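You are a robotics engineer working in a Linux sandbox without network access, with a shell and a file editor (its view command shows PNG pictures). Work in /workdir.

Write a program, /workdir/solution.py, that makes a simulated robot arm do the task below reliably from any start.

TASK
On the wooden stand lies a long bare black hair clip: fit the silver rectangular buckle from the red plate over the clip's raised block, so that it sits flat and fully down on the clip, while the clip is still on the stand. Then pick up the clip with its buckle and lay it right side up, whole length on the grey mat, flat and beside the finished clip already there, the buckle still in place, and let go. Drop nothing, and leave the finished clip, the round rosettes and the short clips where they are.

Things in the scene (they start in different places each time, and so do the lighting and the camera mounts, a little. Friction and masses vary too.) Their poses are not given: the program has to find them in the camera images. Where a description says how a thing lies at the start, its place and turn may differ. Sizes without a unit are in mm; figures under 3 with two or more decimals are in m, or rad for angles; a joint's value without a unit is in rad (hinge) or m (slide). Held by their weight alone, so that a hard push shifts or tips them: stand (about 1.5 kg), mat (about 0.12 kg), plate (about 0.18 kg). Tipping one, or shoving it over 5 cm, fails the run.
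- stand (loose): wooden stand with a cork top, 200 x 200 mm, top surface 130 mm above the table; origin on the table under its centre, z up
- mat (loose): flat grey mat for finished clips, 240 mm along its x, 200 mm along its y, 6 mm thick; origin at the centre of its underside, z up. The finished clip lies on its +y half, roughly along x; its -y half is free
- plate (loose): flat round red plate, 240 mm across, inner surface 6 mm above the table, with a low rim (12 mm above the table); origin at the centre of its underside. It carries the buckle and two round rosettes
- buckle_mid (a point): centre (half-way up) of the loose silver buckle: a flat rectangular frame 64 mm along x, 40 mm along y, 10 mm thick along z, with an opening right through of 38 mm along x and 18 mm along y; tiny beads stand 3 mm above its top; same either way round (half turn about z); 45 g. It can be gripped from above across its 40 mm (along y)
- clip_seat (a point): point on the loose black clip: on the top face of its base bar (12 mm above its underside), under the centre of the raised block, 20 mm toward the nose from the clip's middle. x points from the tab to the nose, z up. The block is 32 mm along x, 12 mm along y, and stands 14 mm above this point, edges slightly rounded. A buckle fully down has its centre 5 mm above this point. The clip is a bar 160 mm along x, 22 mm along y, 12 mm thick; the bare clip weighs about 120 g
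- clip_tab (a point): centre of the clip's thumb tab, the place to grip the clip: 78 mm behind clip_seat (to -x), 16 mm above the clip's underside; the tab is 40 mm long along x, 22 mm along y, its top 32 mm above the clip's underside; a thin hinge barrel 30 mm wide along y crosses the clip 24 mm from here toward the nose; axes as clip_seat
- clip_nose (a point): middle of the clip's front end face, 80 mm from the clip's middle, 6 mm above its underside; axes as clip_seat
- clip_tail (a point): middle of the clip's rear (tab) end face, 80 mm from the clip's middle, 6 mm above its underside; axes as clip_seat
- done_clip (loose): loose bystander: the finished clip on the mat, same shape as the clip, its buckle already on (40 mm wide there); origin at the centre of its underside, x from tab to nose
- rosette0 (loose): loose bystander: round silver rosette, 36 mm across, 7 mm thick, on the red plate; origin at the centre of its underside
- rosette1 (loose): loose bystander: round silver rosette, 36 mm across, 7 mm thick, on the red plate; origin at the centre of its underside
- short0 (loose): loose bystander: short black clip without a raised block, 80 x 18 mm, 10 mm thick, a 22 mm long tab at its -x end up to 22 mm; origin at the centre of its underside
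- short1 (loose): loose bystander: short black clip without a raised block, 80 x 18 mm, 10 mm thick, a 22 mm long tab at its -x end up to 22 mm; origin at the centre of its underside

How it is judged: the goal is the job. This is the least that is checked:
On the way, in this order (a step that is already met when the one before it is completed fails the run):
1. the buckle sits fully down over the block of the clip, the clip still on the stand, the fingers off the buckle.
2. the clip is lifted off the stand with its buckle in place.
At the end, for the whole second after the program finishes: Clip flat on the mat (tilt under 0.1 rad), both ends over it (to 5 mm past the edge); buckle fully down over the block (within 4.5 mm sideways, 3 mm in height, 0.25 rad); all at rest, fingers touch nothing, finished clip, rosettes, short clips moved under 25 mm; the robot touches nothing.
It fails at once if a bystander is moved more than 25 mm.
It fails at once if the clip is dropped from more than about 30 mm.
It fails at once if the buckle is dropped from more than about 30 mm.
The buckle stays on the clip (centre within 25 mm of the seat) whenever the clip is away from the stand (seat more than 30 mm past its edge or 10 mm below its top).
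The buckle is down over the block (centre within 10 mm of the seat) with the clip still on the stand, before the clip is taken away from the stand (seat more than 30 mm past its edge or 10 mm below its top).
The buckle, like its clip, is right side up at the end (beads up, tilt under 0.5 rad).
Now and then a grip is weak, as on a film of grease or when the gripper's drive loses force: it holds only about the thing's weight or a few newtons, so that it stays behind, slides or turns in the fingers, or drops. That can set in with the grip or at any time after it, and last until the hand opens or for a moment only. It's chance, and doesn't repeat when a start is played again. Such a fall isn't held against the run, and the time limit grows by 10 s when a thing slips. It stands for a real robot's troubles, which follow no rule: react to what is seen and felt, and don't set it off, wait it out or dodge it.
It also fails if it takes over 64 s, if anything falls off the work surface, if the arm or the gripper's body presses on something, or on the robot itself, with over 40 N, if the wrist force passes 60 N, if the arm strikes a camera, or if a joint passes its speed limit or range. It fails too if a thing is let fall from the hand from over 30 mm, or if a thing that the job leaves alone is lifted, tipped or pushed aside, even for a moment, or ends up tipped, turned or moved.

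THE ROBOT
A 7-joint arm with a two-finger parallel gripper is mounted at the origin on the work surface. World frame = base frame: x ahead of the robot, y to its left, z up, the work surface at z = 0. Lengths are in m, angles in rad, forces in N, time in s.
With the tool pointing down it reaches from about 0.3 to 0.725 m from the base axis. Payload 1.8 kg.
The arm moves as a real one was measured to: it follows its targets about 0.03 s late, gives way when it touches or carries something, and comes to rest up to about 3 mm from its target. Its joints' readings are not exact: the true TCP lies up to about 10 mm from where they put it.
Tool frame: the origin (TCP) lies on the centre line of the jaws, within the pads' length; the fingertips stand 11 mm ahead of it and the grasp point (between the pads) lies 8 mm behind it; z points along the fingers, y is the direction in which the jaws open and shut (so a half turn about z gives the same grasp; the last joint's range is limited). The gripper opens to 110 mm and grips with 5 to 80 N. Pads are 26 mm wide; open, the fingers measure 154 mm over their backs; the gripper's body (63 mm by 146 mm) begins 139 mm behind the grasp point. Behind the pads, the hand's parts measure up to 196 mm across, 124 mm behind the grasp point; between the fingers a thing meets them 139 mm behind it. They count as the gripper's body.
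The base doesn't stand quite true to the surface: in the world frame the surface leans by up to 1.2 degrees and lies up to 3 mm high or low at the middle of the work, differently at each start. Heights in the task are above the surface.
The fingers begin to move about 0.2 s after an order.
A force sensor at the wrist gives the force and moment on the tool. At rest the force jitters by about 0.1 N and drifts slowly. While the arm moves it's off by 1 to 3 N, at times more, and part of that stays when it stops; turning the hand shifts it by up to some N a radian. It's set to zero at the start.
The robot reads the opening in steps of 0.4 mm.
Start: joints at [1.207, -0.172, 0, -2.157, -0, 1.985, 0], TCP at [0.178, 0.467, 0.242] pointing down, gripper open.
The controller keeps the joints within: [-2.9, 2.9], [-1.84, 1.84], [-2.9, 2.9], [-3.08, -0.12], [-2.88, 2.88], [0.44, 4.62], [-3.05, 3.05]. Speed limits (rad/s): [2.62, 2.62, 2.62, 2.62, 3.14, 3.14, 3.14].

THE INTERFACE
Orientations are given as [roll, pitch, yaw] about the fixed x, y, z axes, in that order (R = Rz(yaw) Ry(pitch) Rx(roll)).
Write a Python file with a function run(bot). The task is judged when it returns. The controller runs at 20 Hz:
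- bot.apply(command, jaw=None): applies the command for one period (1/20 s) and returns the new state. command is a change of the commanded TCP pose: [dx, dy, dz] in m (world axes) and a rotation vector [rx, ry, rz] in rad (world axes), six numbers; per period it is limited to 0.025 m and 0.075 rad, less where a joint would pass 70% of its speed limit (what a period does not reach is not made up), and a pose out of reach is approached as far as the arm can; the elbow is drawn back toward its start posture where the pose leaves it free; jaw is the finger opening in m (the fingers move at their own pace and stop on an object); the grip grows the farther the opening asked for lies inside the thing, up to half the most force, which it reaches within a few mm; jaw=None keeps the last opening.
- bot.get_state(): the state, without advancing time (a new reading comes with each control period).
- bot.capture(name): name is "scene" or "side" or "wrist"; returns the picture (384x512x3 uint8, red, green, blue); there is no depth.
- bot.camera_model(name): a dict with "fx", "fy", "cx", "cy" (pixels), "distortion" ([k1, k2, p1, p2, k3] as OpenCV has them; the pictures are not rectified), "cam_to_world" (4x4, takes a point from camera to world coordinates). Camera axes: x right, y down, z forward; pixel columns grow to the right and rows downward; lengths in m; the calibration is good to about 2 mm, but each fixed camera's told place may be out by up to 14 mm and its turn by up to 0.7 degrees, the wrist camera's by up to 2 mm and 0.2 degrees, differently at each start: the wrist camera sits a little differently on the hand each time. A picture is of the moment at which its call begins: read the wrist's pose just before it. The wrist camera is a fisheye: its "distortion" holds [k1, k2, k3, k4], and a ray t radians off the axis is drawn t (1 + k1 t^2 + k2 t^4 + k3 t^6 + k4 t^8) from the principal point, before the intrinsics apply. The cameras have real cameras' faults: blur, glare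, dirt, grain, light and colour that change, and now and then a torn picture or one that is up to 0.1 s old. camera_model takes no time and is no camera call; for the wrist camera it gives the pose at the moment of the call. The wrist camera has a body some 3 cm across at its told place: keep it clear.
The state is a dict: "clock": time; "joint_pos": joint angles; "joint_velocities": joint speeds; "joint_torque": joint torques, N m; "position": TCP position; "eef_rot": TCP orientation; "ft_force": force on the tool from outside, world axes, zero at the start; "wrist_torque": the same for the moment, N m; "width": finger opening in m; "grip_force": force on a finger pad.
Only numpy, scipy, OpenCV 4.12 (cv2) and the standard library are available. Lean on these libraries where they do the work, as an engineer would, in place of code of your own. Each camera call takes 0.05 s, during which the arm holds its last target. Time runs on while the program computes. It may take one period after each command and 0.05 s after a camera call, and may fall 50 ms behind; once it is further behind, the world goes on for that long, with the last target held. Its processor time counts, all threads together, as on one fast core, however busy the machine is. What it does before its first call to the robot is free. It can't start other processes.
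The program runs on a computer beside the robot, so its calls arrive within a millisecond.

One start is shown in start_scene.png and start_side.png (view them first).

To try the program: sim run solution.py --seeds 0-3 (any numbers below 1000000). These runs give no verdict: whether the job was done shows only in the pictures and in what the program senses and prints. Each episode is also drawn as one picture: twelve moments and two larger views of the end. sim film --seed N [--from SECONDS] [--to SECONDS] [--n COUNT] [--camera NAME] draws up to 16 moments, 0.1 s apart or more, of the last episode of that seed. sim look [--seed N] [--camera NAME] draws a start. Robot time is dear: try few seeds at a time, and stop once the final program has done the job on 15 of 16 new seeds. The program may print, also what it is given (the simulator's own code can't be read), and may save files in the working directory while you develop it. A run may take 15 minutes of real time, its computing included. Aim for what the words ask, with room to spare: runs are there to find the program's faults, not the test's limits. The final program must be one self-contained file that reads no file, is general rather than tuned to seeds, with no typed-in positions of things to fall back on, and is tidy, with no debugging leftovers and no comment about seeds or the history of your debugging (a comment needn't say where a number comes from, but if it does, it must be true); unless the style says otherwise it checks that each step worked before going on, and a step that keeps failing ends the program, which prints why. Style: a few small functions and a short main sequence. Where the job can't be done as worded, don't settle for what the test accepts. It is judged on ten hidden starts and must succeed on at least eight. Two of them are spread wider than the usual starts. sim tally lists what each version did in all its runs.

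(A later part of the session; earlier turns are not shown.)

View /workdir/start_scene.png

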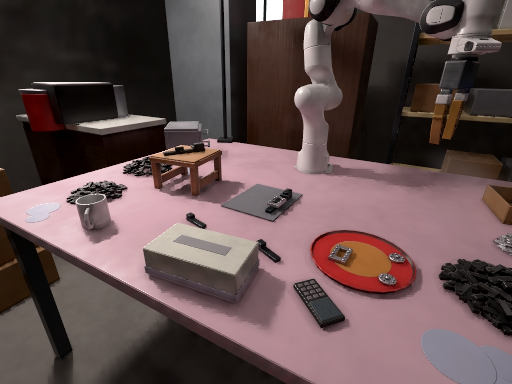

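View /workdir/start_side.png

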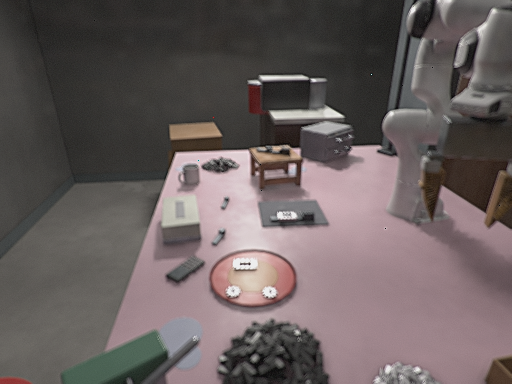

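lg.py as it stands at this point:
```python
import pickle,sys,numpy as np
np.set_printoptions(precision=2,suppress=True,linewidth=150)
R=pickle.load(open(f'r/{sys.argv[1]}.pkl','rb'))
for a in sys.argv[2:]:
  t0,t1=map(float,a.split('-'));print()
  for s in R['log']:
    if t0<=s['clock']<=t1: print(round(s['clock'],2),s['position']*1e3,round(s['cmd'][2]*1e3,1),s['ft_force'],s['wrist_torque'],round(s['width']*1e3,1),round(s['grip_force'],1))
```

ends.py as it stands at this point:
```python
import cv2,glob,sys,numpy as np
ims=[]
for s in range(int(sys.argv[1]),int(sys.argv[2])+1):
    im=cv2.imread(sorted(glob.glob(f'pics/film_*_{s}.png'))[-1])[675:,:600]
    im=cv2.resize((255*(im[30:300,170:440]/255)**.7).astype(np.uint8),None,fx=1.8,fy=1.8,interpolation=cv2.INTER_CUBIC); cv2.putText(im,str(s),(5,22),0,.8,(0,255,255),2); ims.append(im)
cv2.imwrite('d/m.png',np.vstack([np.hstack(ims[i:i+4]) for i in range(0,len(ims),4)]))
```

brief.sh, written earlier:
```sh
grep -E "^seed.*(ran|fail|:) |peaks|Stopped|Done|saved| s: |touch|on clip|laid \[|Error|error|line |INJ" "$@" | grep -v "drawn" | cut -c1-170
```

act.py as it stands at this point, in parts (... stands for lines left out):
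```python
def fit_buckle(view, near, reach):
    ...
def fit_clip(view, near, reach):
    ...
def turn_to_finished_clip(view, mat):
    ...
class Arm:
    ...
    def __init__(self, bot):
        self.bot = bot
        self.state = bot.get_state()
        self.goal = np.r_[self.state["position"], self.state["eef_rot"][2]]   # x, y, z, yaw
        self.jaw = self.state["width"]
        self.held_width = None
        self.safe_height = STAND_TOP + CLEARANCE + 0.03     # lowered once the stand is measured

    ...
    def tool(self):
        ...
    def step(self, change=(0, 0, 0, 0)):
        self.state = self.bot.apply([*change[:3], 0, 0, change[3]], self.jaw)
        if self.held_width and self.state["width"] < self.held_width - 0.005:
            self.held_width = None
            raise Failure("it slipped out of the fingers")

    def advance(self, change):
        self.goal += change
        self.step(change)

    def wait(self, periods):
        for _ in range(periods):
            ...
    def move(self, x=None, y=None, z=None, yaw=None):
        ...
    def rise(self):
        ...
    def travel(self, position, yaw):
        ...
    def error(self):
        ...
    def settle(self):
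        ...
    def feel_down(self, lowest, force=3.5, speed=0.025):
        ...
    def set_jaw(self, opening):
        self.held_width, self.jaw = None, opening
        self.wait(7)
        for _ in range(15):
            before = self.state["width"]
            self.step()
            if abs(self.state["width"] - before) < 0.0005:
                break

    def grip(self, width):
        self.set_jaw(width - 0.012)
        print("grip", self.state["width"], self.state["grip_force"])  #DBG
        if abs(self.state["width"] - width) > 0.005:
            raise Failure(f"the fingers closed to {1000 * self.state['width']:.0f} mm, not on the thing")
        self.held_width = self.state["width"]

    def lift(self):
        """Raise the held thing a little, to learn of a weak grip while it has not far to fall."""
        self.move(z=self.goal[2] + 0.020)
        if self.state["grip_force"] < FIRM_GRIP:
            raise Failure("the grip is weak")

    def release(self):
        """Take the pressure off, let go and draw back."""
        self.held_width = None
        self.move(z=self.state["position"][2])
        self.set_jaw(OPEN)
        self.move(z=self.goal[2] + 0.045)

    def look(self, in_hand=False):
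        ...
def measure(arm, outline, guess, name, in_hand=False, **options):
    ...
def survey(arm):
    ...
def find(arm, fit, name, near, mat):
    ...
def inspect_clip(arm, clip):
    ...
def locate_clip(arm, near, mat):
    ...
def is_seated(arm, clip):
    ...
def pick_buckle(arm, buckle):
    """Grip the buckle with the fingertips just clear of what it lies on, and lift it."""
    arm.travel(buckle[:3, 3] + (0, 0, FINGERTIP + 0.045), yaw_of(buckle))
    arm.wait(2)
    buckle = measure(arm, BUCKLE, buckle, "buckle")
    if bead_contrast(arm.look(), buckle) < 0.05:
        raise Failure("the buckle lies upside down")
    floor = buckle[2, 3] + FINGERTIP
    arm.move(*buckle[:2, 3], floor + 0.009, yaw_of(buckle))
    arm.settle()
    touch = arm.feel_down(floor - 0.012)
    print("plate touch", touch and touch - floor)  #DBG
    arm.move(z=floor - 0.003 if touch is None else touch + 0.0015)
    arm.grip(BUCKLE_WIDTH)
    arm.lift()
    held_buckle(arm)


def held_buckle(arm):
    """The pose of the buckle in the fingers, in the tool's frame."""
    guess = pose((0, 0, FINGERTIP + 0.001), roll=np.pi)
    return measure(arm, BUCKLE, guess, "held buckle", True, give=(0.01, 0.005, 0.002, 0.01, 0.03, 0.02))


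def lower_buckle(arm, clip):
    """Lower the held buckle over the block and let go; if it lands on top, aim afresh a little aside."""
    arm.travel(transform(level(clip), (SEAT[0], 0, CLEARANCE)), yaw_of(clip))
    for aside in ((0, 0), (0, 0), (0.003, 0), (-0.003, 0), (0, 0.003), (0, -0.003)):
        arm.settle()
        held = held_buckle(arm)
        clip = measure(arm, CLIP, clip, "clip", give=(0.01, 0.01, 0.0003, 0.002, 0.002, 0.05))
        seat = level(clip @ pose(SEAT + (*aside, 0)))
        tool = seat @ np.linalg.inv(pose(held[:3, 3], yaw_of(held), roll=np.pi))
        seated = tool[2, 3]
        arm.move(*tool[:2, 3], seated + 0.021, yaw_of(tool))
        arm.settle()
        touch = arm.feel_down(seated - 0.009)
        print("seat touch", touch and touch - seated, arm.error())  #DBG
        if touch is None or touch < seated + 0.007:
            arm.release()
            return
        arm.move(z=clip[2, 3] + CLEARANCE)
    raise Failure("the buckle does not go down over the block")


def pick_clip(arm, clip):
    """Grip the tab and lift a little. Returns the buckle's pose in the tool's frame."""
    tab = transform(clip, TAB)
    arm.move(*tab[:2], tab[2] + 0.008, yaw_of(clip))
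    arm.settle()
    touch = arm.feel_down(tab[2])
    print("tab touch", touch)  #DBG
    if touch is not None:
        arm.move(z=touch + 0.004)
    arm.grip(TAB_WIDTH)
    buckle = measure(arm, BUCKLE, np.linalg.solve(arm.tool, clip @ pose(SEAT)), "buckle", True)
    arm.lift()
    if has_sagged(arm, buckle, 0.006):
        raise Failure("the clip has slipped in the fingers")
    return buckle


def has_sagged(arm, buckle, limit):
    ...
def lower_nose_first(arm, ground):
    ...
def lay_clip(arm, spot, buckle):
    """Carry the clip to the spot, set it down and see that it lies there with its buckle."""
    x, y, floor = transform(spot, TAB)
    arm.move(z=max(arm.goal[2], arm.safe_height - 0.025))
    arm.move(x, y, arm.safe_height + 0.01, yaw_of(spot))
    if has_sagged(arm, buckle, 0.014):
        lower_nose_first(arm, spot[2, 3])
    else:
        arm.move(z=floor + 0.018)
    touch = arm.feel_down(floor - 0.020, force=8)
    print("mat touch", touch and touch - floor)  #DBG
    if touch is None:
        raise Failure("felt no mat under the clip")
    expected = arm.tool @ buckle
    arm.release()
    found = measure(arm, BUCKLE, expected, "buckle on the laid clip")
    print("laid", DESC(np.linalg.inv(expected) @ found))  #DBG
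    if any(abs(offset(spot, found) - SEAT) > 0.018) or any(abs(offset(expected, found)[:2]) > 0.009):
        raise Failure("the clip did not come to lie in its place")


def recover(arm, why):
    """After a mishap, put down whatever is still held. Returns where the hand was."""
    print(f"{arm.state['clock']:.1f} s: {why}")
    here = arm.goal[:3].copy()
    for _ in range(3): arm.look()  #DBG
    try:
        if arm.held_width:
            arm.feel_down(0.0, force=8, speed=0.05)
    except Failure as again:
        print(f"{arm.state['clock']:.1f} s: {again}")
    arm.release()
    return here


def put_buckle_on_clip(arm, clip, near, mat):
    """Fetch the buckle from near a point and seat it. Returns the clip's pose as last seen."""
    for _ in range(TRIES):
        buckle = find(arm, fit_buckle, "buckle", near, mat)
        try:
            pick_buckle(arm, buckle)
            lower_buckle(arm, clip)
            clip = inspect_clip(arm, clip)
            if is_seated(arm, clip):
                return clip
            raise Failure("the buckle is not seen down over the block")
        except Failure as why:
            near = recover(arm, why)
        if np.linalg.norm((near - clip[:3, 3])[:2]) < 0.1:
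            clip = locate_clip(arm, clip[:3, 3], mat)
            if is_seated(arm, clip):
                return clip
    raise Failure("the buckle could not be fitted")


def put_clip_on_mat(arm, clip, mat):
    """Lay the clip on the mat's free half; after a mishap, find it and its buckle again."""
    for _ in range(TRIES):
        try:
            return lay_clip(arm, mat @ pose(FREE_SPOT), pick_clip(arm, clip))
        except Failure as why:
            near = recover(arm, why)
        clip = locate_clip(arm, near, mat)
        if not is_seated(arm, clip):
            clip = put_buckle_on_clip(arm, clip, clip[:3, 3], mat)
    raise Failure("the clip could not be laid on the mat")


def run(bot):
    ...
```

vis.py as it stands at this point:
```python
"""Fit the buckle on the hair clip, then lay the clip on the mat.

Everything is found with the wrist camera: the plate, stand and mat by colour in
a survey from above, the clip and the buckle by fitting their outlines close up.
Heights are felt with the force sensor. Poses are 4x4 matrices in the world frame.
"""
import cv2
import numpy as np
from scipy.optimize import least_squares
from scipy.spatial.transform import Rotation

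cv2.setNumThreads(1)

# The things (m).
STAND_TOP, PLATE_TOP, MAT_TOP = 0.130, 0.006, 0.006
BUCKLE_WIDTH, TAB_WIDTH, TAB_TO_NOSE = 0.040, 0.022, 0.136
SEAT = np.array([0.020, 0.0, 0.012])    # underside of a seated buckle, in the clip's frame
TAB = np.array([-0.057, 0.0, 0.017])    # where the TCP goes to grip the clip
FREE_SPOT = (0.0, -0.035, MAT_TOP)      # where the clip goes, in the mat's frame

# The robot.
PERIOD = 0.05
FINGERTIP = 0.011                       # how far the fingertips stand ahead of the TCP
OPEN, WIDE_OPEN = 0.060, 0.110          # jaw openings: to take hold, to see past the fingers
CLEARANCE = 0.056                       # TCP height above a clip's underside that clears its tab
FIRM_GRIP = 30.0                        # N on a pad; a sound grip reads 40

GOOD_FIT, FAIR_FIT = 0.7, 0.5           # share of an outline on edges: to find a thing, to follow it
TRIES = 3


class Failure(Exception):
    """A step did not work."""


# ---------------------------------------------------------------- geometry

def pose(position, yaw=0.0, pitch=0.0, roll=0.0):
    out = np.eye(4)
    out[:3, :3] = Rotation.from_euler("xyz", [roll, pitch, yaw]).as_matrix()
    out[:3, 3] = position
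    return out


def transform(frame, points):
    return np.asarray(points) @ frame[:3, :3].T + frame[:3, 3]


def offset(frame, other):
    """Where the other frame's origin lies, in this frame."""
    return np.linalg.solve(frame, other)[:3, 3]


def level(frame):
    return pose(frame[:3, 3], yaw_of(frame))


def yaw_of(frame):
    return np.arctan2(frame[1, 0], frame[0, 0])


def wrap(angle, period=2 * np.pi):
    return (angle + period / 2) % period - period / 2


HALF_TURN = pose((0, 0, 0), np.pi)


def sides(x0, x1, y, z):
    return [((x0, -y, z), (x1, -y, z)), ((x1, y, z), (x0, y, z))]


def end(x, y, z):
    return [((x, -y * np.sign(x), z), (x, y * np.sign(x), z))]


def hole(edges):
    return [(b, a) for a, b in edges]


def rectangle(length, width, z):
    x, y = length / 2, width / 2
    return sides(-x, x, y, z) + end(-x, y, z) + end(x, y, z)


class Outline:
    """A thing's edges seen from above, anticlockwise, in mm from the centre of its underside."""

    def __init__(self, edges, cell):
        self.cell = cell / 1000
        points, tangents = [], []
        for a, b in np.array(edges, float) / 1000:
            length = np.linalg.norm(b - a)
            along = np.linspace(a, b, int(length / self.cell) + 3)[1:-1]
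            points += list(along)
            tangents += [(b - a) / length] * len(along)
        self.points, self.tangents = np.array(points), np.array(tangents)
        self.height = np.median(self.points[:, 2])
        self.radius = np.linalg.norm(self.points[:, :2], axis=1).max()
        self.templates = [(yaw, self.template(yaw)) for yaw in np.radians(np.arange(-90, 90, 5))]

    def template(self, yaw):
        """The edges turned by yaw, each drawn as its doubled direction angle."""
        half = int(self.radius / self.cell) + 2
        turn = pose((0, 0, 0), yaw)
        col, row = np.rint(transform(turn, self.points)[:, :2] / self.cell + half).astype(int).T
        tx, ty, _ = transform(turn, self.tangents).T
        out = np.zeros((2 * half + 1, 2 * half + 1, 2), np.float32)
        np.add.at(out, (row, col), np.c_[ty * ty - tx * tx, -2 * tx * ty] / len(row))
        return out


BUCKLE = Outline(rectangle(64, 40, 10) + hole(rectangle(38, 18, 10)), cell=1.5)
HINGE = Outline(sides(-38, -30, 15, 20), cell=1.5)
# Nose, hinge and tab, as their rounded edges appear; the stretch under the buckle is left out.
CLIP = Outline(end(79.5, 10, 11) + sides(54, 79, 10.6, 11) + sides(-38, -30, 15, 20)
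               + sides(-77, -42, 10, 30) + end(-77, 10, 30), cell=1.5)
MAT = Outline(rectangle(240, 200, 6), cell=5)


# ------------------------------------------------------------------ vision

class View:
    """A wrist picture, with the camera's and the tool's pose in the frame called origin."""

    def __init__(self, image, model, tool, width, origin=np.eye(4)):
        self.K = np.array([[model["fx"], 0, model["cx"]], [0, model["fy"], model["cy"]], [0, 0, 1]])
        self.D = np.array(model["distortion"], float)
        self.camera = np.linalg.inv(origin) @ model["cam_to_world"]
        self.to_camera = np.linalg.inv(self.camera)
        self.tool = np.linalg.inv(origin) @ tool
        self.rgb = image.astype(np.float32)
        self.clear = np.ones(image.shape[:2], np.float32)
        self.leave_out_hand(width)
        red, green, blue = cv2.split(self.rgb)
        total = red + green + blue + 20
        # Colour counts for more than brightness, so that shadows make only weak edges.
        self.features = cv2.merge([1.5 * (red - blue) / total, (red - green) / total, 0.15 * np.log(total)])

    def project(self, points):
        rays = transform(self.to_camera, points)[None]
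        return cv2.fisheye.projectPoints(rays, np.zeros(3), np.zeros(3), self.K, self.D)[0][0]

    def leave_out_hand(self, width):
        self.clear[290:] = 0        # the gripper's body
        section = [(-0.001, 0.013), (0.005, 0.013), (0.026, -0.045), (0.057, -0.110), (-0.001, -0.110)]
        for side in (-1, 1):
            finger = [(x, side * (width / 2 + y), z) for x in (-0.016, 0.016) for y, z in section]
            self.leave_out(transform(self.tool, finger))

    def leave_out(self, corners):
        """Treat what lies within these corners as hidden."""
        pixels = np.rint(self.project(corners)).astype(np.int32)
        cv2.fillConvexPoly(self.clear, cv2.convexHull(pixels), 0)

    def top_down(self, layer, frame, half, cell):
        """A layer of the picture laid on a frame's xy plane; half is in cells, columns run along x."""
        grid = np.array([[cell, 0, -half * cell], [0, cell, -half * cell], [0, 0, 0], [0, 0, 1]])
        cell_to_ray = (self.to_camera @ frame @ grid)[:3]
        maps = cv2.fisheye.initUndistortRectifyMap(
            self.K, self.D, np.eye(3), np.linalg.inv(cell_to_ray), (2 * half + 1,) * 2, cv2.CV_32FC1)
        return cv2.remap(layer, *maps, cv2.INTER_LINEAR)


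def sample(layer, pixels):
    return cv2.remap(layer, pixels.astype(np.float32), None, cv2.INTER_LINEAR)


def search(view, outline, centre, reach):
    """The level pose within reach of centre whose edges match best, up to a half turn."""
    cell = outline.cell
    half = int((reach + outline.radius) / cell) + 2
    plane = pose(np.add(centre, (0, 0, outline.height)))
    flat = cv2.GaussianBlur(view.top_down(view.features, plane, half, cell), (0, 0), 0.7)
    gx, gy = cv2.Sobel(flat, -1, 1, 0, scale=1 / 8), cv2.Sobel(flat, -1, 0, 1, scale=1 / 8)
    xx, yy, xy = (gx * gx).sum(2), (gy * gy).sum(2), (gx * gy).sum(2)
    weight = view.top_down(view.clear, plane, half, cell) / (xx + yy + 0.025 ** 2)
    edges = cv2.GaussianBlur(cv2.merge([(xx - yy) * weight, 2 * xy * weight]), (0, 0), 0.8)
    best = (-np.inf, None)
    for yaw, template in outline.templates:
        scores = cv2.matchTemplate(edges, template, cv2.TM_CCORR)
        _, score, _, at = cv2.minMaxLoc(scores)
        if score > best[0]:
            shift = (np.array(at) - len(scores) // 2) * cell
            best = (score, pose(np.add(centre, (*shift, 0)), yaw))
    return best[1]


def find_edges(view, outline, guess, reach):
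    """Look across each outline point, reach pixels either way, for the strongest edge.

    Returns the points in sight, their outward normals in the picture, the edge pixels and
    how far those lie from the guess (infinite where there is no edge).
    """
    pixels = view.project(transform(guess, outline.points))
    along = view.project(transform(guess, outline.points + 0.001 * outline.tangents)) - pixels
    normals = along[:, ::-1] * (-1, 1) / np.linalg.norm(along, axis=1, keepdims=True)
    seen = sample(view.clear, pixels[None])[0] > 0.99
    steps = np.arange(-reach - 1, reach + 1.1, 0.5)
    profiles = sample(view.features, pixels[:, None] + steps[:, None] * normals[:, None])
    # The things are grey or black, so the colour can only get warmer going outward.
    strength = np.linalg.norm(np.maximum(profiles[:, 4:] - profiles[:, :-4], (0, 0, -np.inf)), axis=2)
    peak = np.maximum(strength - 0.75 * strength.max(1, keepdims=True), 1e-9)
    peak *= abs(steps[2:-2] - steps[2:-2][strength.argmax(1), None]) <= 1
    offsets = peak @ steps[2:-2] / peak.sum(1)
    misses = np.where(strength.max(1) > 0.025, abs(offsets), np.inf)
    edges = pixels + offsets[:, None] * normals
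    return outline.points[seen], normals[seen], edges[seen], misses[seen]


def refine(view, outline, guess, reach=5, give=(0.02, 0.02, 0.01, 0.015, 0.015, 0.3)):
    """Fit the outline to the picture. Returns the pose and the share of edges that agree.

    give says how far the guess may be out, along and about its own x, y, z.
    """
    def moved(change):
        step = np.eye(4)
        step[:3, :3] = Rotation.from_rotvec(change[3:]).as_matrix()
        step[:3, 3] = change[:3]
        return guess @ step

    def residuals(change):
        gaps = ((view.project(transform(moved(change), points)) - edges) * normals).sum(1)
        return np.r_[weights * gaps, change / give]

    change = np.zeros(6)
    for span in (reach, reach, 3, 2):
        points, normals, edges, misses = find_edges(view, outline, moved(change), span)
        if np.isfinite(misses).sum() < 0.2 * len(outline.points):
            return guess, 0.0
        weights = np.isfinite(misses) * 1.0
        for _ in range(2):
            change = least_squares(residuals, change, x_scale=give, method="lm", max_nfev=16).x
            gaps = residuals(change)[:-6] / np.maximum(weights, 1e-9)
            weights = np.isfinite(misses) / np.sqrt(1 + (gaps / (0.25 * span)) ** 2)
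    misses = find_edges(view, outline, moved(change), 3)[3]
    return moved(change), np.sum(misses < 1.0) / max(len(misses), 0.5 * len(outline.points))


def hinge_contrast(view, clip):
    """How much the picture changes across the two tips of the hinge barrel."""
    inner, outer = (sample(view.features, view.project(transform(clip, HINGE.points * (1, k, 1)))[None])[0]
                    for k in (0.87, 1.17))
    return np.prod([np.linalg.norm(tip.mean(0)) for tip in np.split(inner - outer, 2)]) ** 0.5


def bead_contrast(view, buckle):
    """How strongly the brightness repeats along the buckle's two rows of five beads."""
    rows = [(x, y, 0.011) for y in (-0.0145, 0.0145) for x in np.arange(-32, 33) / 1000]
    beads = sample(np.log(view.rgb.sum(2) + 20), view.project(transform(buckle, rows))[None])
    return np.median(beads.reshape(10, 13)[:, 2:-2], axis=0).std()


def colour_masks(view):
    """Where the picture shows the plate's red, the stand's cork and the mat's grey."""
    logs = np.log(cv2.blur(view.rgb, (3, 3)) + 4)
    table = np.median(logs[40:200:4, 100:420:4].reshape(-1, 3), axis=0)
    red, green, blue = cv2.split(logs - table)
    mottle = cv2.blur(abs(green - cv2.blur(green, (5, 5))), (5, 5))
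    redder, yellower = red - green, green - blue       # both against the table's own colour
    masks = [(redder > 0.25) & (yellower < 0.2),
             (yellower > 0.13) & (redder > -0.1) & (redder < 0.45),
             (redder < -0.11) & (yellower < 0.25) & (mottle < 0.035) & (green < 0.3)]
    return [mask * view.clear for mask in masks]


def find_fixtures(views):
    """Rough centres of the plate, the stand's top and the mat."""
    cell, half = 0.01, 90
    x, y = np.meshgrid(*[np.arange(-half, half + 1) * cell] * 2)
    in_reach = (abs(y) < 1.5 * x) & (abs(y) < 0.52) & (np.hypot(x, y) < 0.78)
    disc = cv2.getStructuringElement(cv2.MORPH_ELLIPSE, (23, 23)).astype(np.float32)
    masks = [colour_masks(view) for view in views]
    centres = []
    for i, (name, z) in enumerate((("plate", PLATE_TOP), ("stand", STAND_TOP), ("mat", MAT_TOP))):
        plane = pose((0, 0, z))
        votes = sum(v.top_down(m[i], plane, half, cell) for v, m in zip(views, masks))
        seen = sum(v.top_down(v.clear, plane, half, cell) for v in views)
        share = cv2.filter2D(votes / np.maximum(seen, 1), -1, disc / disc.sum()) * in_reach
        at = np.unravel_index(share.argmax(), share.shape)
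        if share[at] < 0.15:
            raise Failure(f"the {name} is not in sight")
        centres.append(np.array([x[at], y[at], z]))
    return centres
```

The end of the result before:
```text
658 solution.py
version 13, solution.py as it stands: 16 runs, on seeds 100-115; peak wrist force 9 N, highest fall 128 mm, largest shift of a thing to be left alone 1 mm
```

```bash
cd /workdir; sim film --seed 105 --from 15.6 --to 17.6 --n 4 --camera wrist; sim film --seed 105 --from 15.8 --to 17.4 --n 16 --camera side; python3 - <<'E'
import cv2,numpy as np
a=cv2.imread('pics/part_4_105.png');b=cv2.imread('pics/part_5_105.png');print(a.shape,b.shape)
E
```

View /workdir/pics/part_5_105.png

View /workdir/pics/part_4_105.png

```text
picture: /workdir/pics/part_4_105.png
picture: /workdir/pics/part_5_105.png
(900, 1200, 3) (900, 1200, 3)
```

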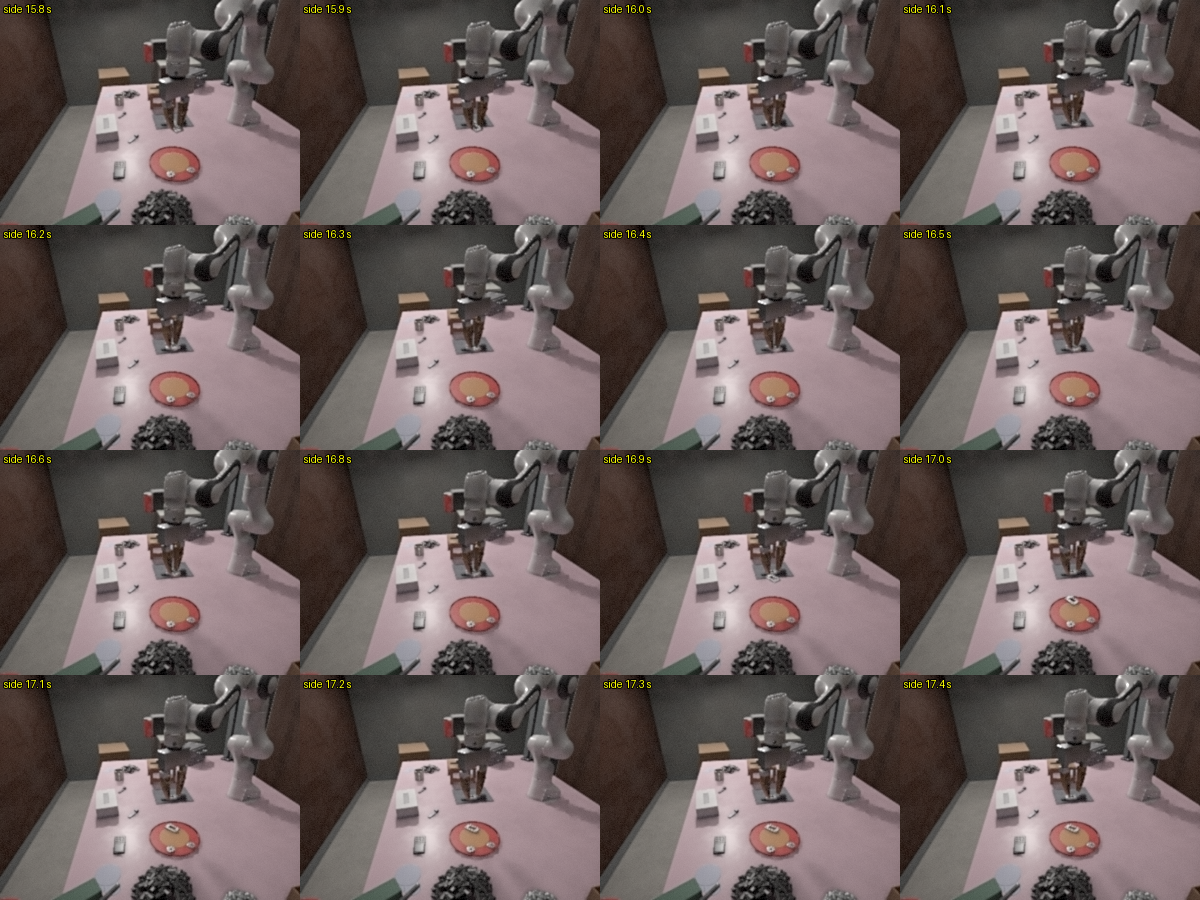

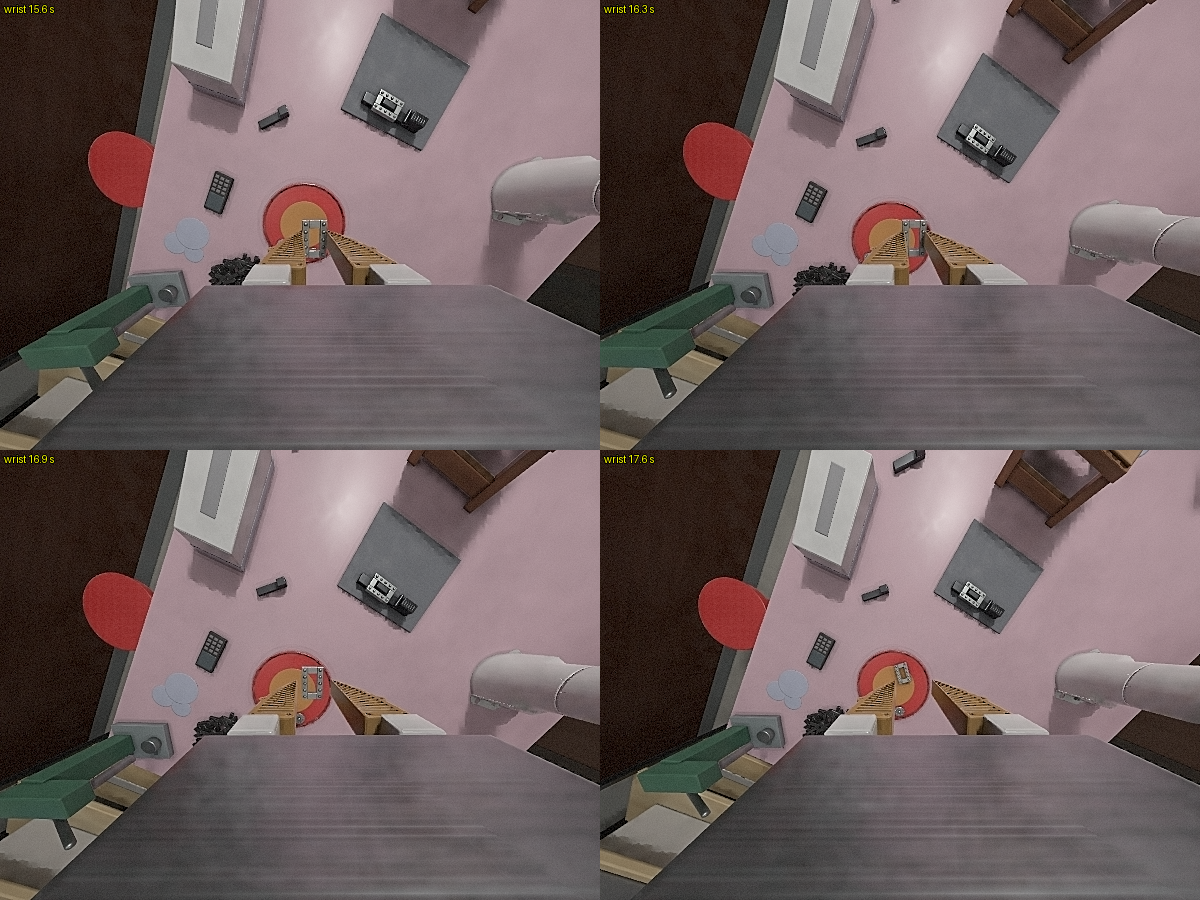

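```bash
cd /workdir; python3 - <<'E'
s=open('act.py').read()
s=s.replace('''        if self.held_width and self.state["width"] < self.held_width - 0.005:
            self.held_width = None
''','''        # A thing that has slid to the fingertips narrows the opening too, but still loads the pads.
        if self.holding and self.state["width"] < self.jaw + 0.002 and self.state["grip_force"] < 0.5:
            self.holding = False
''')
s=s.replace("self.held_width, self.jaw = None, opening","self.holding, self.jaw = False, opening")
s=s.replace('self.held_width = self.state["width"]','self.holding = True').replace("self.held_width = None","self.holding = False").replace("arm.held_width = None","arm.holding = False").replace("if arm.held_width:","if arm.holding:")
s=s.replace("self.set_jaw(width - 0.012)","self.set_jaw(width - 0.015)")
assert 'held_width' not in s
open('act.py','w').write(s)
s=open('vis.py').read()
s=s.replace("CLEARANCE = 0.056                       # TCP height above a clip's underside that clears its tab","CLEARANCE = 0.062                       # TCP height above a clip's underside that clears its tab")
open('vis.py','w').write(s)
s=open('act.py').read()
s=s.replace("arm.safe_height - 0.025))","arm.safe_height - 0.03))").replace("arm.move(x, y, arm.safe_height + 0.01, yaw_of(spot))","arm.move(x, y, arm.safe_height + 0.005, yaw_of(spot))")
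open('act.py','w').write(s)
E
cat > inj2.py <<'E'

_grip=Arm.grip; _n=[0]
def grip(self,w):
    _grip(self,w); _n[0]+=1
    if _n[0]==1:
        j=self.jaw; self.holding=False; self.jaw=.044; self.wait(8); self.move(z=self.goal[2]+UP); self.settle(); self.jaw=j; self.holding=True; self.wait(9)
        print('INJ',self.state['width'],self.state['grip_force'])
Arm.grip=grip
E
(cat vis.py act.py rec.py inj2.py; echo "UP=.0065") > dev_a.py; sim run dev_a.py --seeds 105-105 > o2.txt; bash brief.sh o2.txt; grep "held buckle" o2.txt
```

```text
seed 105: ran (42.6 s, 0.5 s of it while the program computed)
  peaks (forces smoothed over 0.04 s; joint_speed as a share of its limit): {'wrist_N': 7.65, 'joint_speed': 0.42}
    plate touch -0.002645810388489274
    INJ 0.029403 4.26083182770526
    16.1 s: it slipped out of the fingers
    plate touch -0.004863244723391242
    seat touch 0.0015188697545876484 [-0.0003  0.0003 -0.0028 -0.0001]
    on clip [1.6, -0.9, 3.1, -0.2, 0.1, -0.3]
    tab touch None
    mat touch 0.0021888246843448124
    laid [0.6, -1.1, -0.4, -0.1, -0.1, 0.1]
    Done: the clip lies on the mat with its buckle on.
    saved r/22855348.pkl
    25.7 #20 held buckle [-1.6, 2.2, 11.4, -179.9, -2.0, 0.3] 0.94
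    25.7 #21 held buckle [-1.6, 2.2, 11.4, -179.9, -1.9, 0.3] 0.92
    29.5 #22 held buckle [-2.1, 2.1, 10.8, -179.9, -1.3, -0.0] 0.85
    29.5 #23 held buckle [-2.1, 2.1, 10.8, -179.9, -1.4, 0.0] 0.84
```

```bash
cd /workdir; python3 lg.py 22855348 15.7-16.5;  (cat vis.py act.py rec.py inj2.py; echo "UP=.005") > dev_a.py; sim run dev_a.py --seeds 105-105 > o2.txt; bash brief.sh o2.txt; grep "held buckle" o2.txt; sim tally | tail -3
```

```text

15.74 [511.54 315.19  30.17] 0.0 [ 1.36 -7.76  0.03] [ 0.22 -0.06  0.08] 43.9 0.0
15.79 [511.54 315.21  30.2 ] 0.0 [ 1.41 -7.79 -0.  ] [ 0.21 -0.06  0.07] 43.9 0.0
15.84 [511.55 315.2   30.23] 0.0 [ 1.1  -7.85  0.21] [ 0.26 -0.07  0.08] 35.6 42.1
15.89 [511.53 315.2   30.24] 0.0 [ 1.48 -7.69  0.01] [ 0.23 -0.06  0.09] 35.6 40.0
15.94 [511.52 315.19  30.22] 0.0 [ 1.38 -7.55  0.  ] [ 0.21 -0.06  0.06] 35.6 40.0
15.99 [511.52 315.2   30.23] 0.0 [ 1.36 -7.72  0.22] [ 0.23 -0.05  0.07] 35.6 40.0
16.04 [512.24 315.56  30.95] 0.0 [ 2.11 -7.58  5.16] [ 0.35 -0.34  0.07] 29.4 4.3
16.09 [513.41 316.16  32.89] 0.4 [ 2.51 -7.18  1.77] [ 0.33 -0.3   0.05] 26.5 0.0
16.29 [511.35 315.03  32.32] 0.1 [ 1.28 -7.81  2.69] [ 0.19 -0.03  0.08] 25.0 1.3
16.34 [511.35 315.03  32.32] 0.1 [ 1.31 -7.83  2.74] [ 0.2  -0.02  0.07] 25.0 1.3
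16.39 [511.37 315.04  32.34] 0.2 [ 1.33 -7.86  2.76] [ 0.2  -0.04  0.08] 25.0 1.3
16.44 [511.35 315.04  32.34] 0.2 [ 1.4  -7.85  2.7 ] [ 0.17 -0.03  0.1 ] 25.0 1.3
16.49 [511.39 315.07  32.42] 0.2 [ 1.31 -7.93  2.31] [ 0.17 -0.    0.08] 25.0 1.1
seed 105: ran (33.04 s, 0.44 s of it while the program computed)
  peaks (forces smoothed over 0.04 s; joint_speed as a share of its limit): {'wrist_N': 6.57, 'joint_speed': 0.41}
    plate touch -0.0027066911014091213
    INJ 0.0363 39.999901950359344
    seat touch 0.002751241820355965 [-0.      0.     -0.0018 -0.0007]
    on clip [-0.5, -0.8, 2.5, -0.2, 0.1, 0.1]
    tab touch None
    mat touch 0.002451970764567584
    laid [0.5, -1.1, -0.6, -0.1, -0.1, 0.3]
    Done: the clip lies on the mat with its buckle on.
    saved r/22887184.pkl
    16.6 #13 held buckle [-0.6, 2.0, 15.4, -179.8, -0.2, 0.2] 0.92
    16.6 #14 held buckle [-0.6, 2.0, 15.4, -179.8, -0.1, 0.1] 0.93
    20.1 #15 held buckle [-0.6, 1.9, 14.9, -179.8, 0.5, 0.1] 0.95
    20.1 #16 held buckle [-0.7, 1.9, 14.9, -179.8, 0.4, 0.1] 0.94
version 13, solution.py as it stands: 16 runs, on seeds 100-115; peak wrist force 9 N, highest fall 128 mm, largest shift of a thing to be left alone 1 mm
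version 14, dev_a.py: 1 runs, on seeds 105; peak wrist force 8 N, highest fall 8 mm, largest shift of a thing to be left alone 1 mm
version 15, dev_a.py: 1 runs, on seeds 105; peak wrist force 7 N, highest fall 8 mm, largest shift of a thing to be left alone 0 mm
```

```bash
cd /workdir; cat vis.py act.py | grep -v '#DBG' > solution.py; sim run solution.py --seeds 200-207 | grep -vE "drawn|printed"; python3 ends.py 200 207; sim tally | tail -1
```

View /workdir/d/m.png

```text
seed 200: ran (35.26 s, 0.46 s of it while the program computed)
  peaks (forces smoothed over 0.04 s; joint_speed as a share of its limit): {'wrist_N': 10.46, 'joint_speed': 0.44}
    Done: the clip lies on the mat with its buckle on.
seed 201: ran (40.98 s, 0.53 s of it while the program computed)
  peaks (forces smoothed over 0.04 s; joint_speed as a share of its limit): {'wrist_N': 8.4, 'joint_speed': 0.36}
    14.2 s: the grip is weak
    Done: the clip lies on the mat with its buckle on.
seed 202: ran (40.85 s, 0.5 s of it while the program computed)
  peaks (forces smoothed over 0.04 s; joint_speed as a share of its limit): {'wrist_N': 8.93, 'joint_speed': 0.35}
    14.0 s: the grip is weak
    Done: the clip lies on the mat with its buckle on.
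seed 203: ran (32.37 s, 0.47 s of it while the program computed)
  peaks (forces smoothed over 0.04 s; joint_speed as a share of its limit): {'wrist_N': 6.78, 'joint_speed': 0.42}
    Done: the clip lies on the mat with its buckle on.
seed 204: ran (30.03 s, 0.58 s of it while the program computed)
  peaks (forces smoothed over 0.04 s; joint_speed as a share of its limit): {'wrist_N': 5.15, 'joint_speed': 0.39}
    16.5 s: it slipped out of the fingers
    21.5 s: the buckle lies upside down
    27.7 s: the buckle lies upside down
    Stopped: the buckle could not be fitted.
seed 205: ran (31.52 s, 0.42 s of it while the program computed)
  peaks (forces smoothed over 0.04 s; joint_speed as a share of its limit): {'wrist_N': 7.73, 'joint_speed': 0.34}
    Done: the clip lies on the mat with its buckle on.
seed 206: ran (30.95 s, 0.45 s of it while the program computed)
  peaks (forces smoothed over 0.04 s; joint_speed as a share of its limit): {'wrist_N': 7.92, 'joint_speed': 0.4}
    Done: the clip lies on the mat with its buckle on.
seed 207: ran (32.49 s, 0.44 s of it while the program computed)
  peaks (forces smoothed over 0.04 s; joint_speed as a share of its limit): {'wrist_N': 6.5, 'joint_speed': 0.4}
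    Done: the clip lies on the mat with its buckle on.
8 run
version 16, solution.py as it stands: 8 runs, on seeds 200-207; peak wrist force 10 N, highest fall 113 mm, largest shift of a thing to be left alone 10 mm
```

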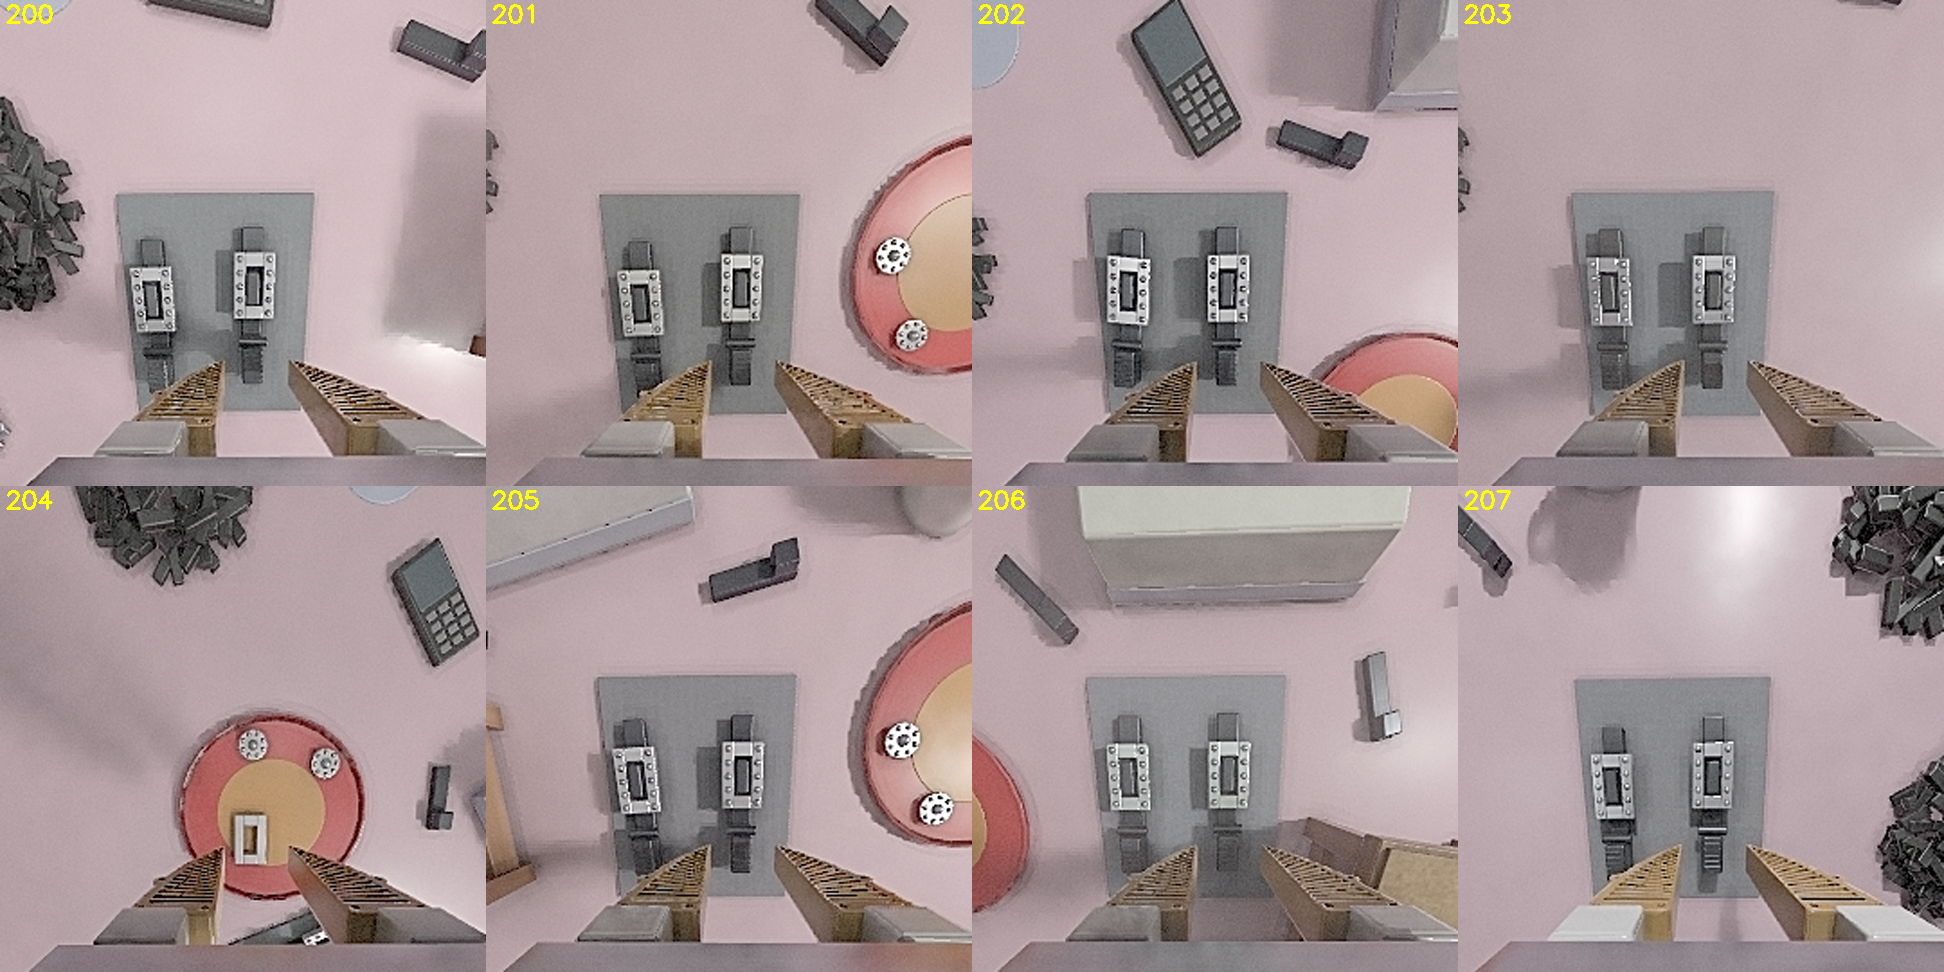

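```bash
cd /workdir; sim film --seed 204 --from 15.4 --to 16.9 --n 16 --camera wrist; sim film --seed 204 --from 15.4 --to 16.9 --n 16 --camera scene
```

View /workdir/pics/part_6_204.png

View /workdir/pics/part_7_204.png

```text
picture: /workdir/pics/part_6_204.png
picture: /workdir/pics/part_7_204.png
```

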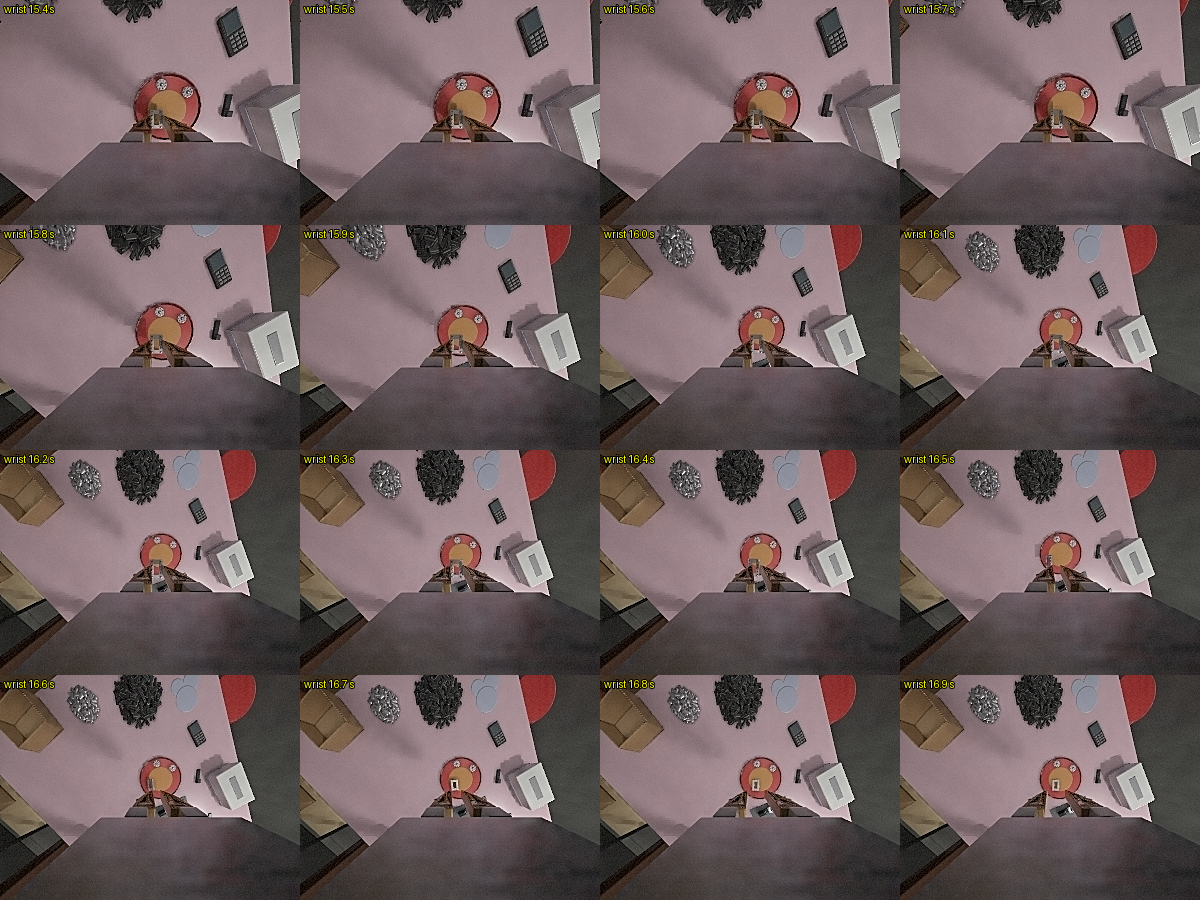

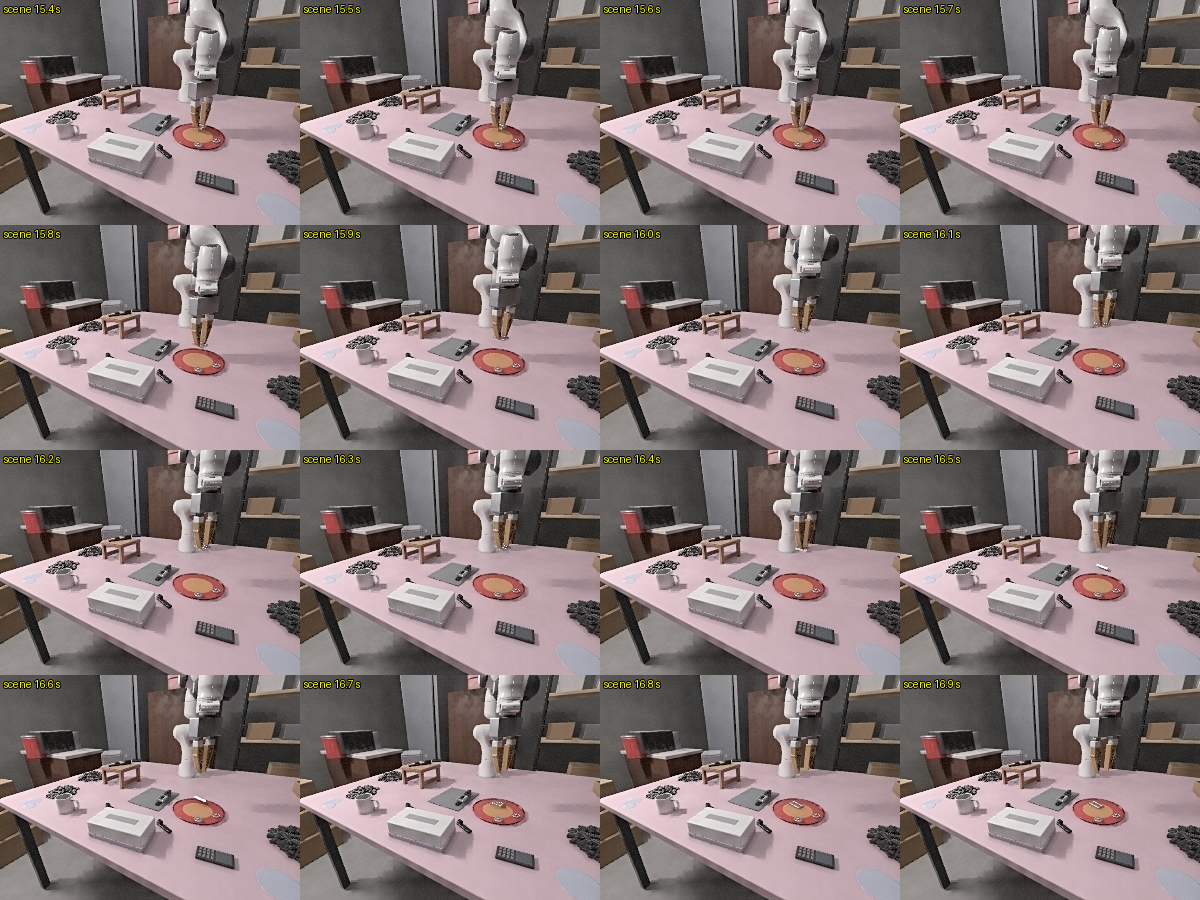

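```bash
cd /workdir; python3 - <<'E'
s=open('act.py').read()
s=s.replace('''        self.holding = False
        self.safe_height''','''        self.holding = False
        self.source = None      # the goal at which the held thing was gripped
        self.safe_height''')
s=s.replace('''            raise Failure("it slipped out of the fingers")
''','''            raise Failure("it slipped out of the fingers")
        # Further from where it was picked up, carrying on is the quickest way to put it down.
        if self.holding and self.state["grip_force"] < FIRM_GRIP and self.near_source():
            raise Failure("the grip is weak")

    def near_source(self):
        return self.source is not None and np.linalg.norm((self.goal - self.source)[:2]) < 0.05
''')
s=s.replace("        self.holding = True\n","        self.holding, self.source = True, self.goal.copy()\n")
a=s.index("    def lift(self)"); b=s.index("    def release(self)")
s=s[:a]+'''    def put_down(self):
        """Lower the held thing onto what is below, or back where it came from if that is close by."""
        go_back, source, self.source = self.near_source(), self.source, None
        if go_back:
            self.move(*source[:2], min(self.goal[2], source[2] + 0.012), source[3])
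        self.feel_down(0.0, force=8, speed=0.04)
        self.holding = False

'''+s[b:]
s=s.replace("    arm.lift()\n","    arm.move(z=arm.goal[2] + 0.020)\n")
a=s.index("def recover("); b=s.index("def put_buckle_on_clip")
s=s[:a]+'''def recover(arm, why):
    """After a mishap, put down whatever is still held. Returns where to look for it."""
    print(f"{arm.state['clock']:.1f} s: {why}")
    while arm.holding:
        try:
            arm.put_down()
        except Failure as again:
            print(f"{arm.state['clock']:.1f} s: {again}")
    here = arm.goal[:3].copy()
    arm.release()
    return here


'''+s[b:]
s=s.replace('''    raise Failure("the buckle could not be fitted")''','''    raise Failure(f"the buckle could not be fitted in {TRIES} tries")''').replace('''raise Failure("the clip could not be laid on the mat")''','''raise Failure(f"the clip could not be laid on the mat in {TRIES} tries")''')
s=s.replace('''        except Failure as why:
            near = recover(arm, why)
        if np''','''        except Failure as why:
            near = recover(arm, why)
        if np''')
open('act.py','w').write(s)
E
cat > inj.py <<'E'

_apply=Rec.apply
INJ=dict(b=None,c=None,zb=0,dc=0)
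def apply(s,c,j=None):
    st=s.b.get_state(); firm=j<0.03 and st['grip_force']>30
    if j>0.05:
        INJ['zb']=INJ['dc']=0
        for k in 'bc':
            if INJ[k]: INJ[k]=False
    if firm and st['width']>.03: INJ['zb']+=c[2]
    if firm and st['width']<.03: INJ['dc']+=np.hypot(c[0],c[1])
    if INJ['b'] is None and INJ['zb']>.035: INJ['b']=True; print('INJ b',st['clock'])
    if INJ['c'] is None and INJ['dc']>.002: INJ['c']=True; print('INJ c',st['clock'])
    return _apply(s,c,.0398 if INJ['b'] else .0217 if INJ['c'] else j)
Rec.apply=apply
E
cat vis.py act.py rec.py inj.py > dev_a.py; sim run dev_a.py --seeds 204-204 > o2.txt; bash brief.sh o2.txt; sim tally | tail -2
```

```text
seed 204: ran (61.44 s, 1.04 s of it while the program computed)
  peaks (forces smoothed over 0.04 s; joint_speed as a share of its limit): {'wrist_N': 8.19, 'joint_speed': 0.38}
    plate touch -0.002555651845928191
    INJ b 15.6417
    15.9 s: the grip is weak
    plate touch -0.0023566563678601438
    seat touch -0.0010291125506395327 [ 0.0001  0.     -0.0017  0.0007]
    on clip [0.1, -0.6, 0.4, -0.1, 0.0, 0.1]
    tab touch None
    37.1 s: the grip is weak
    on clip [-0.1, -0.4, 1.5, -0.1, 0.1, 0.0]
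    tab touch None
    INJ c 45.625
    45.9 s: the grip is weak
    on clip [1.2, 1.7, -0.5, 0.0, 0.1, -0.7]
    tab touch None
    mat touch 0.0022297646648388424
    laid [0.7, -1.1, 0.2, 0.0, -0.1, -0.2]
    Done: the clip lies on the mat with its buckle on.
    saved r/23065111.pkl
version 16, solution.py as it stands: 8 runs, on seeds 200-207; peak wrist force 10 N, highest fall 113 mm, largest shift of a thing to be left alone 10 mm
version 17, dev_a.py: 1 runs, on seeds 204; peak wrist force 8 N, highest fall 8 mm, largest shift of a thing to be left alone 6 mm
```

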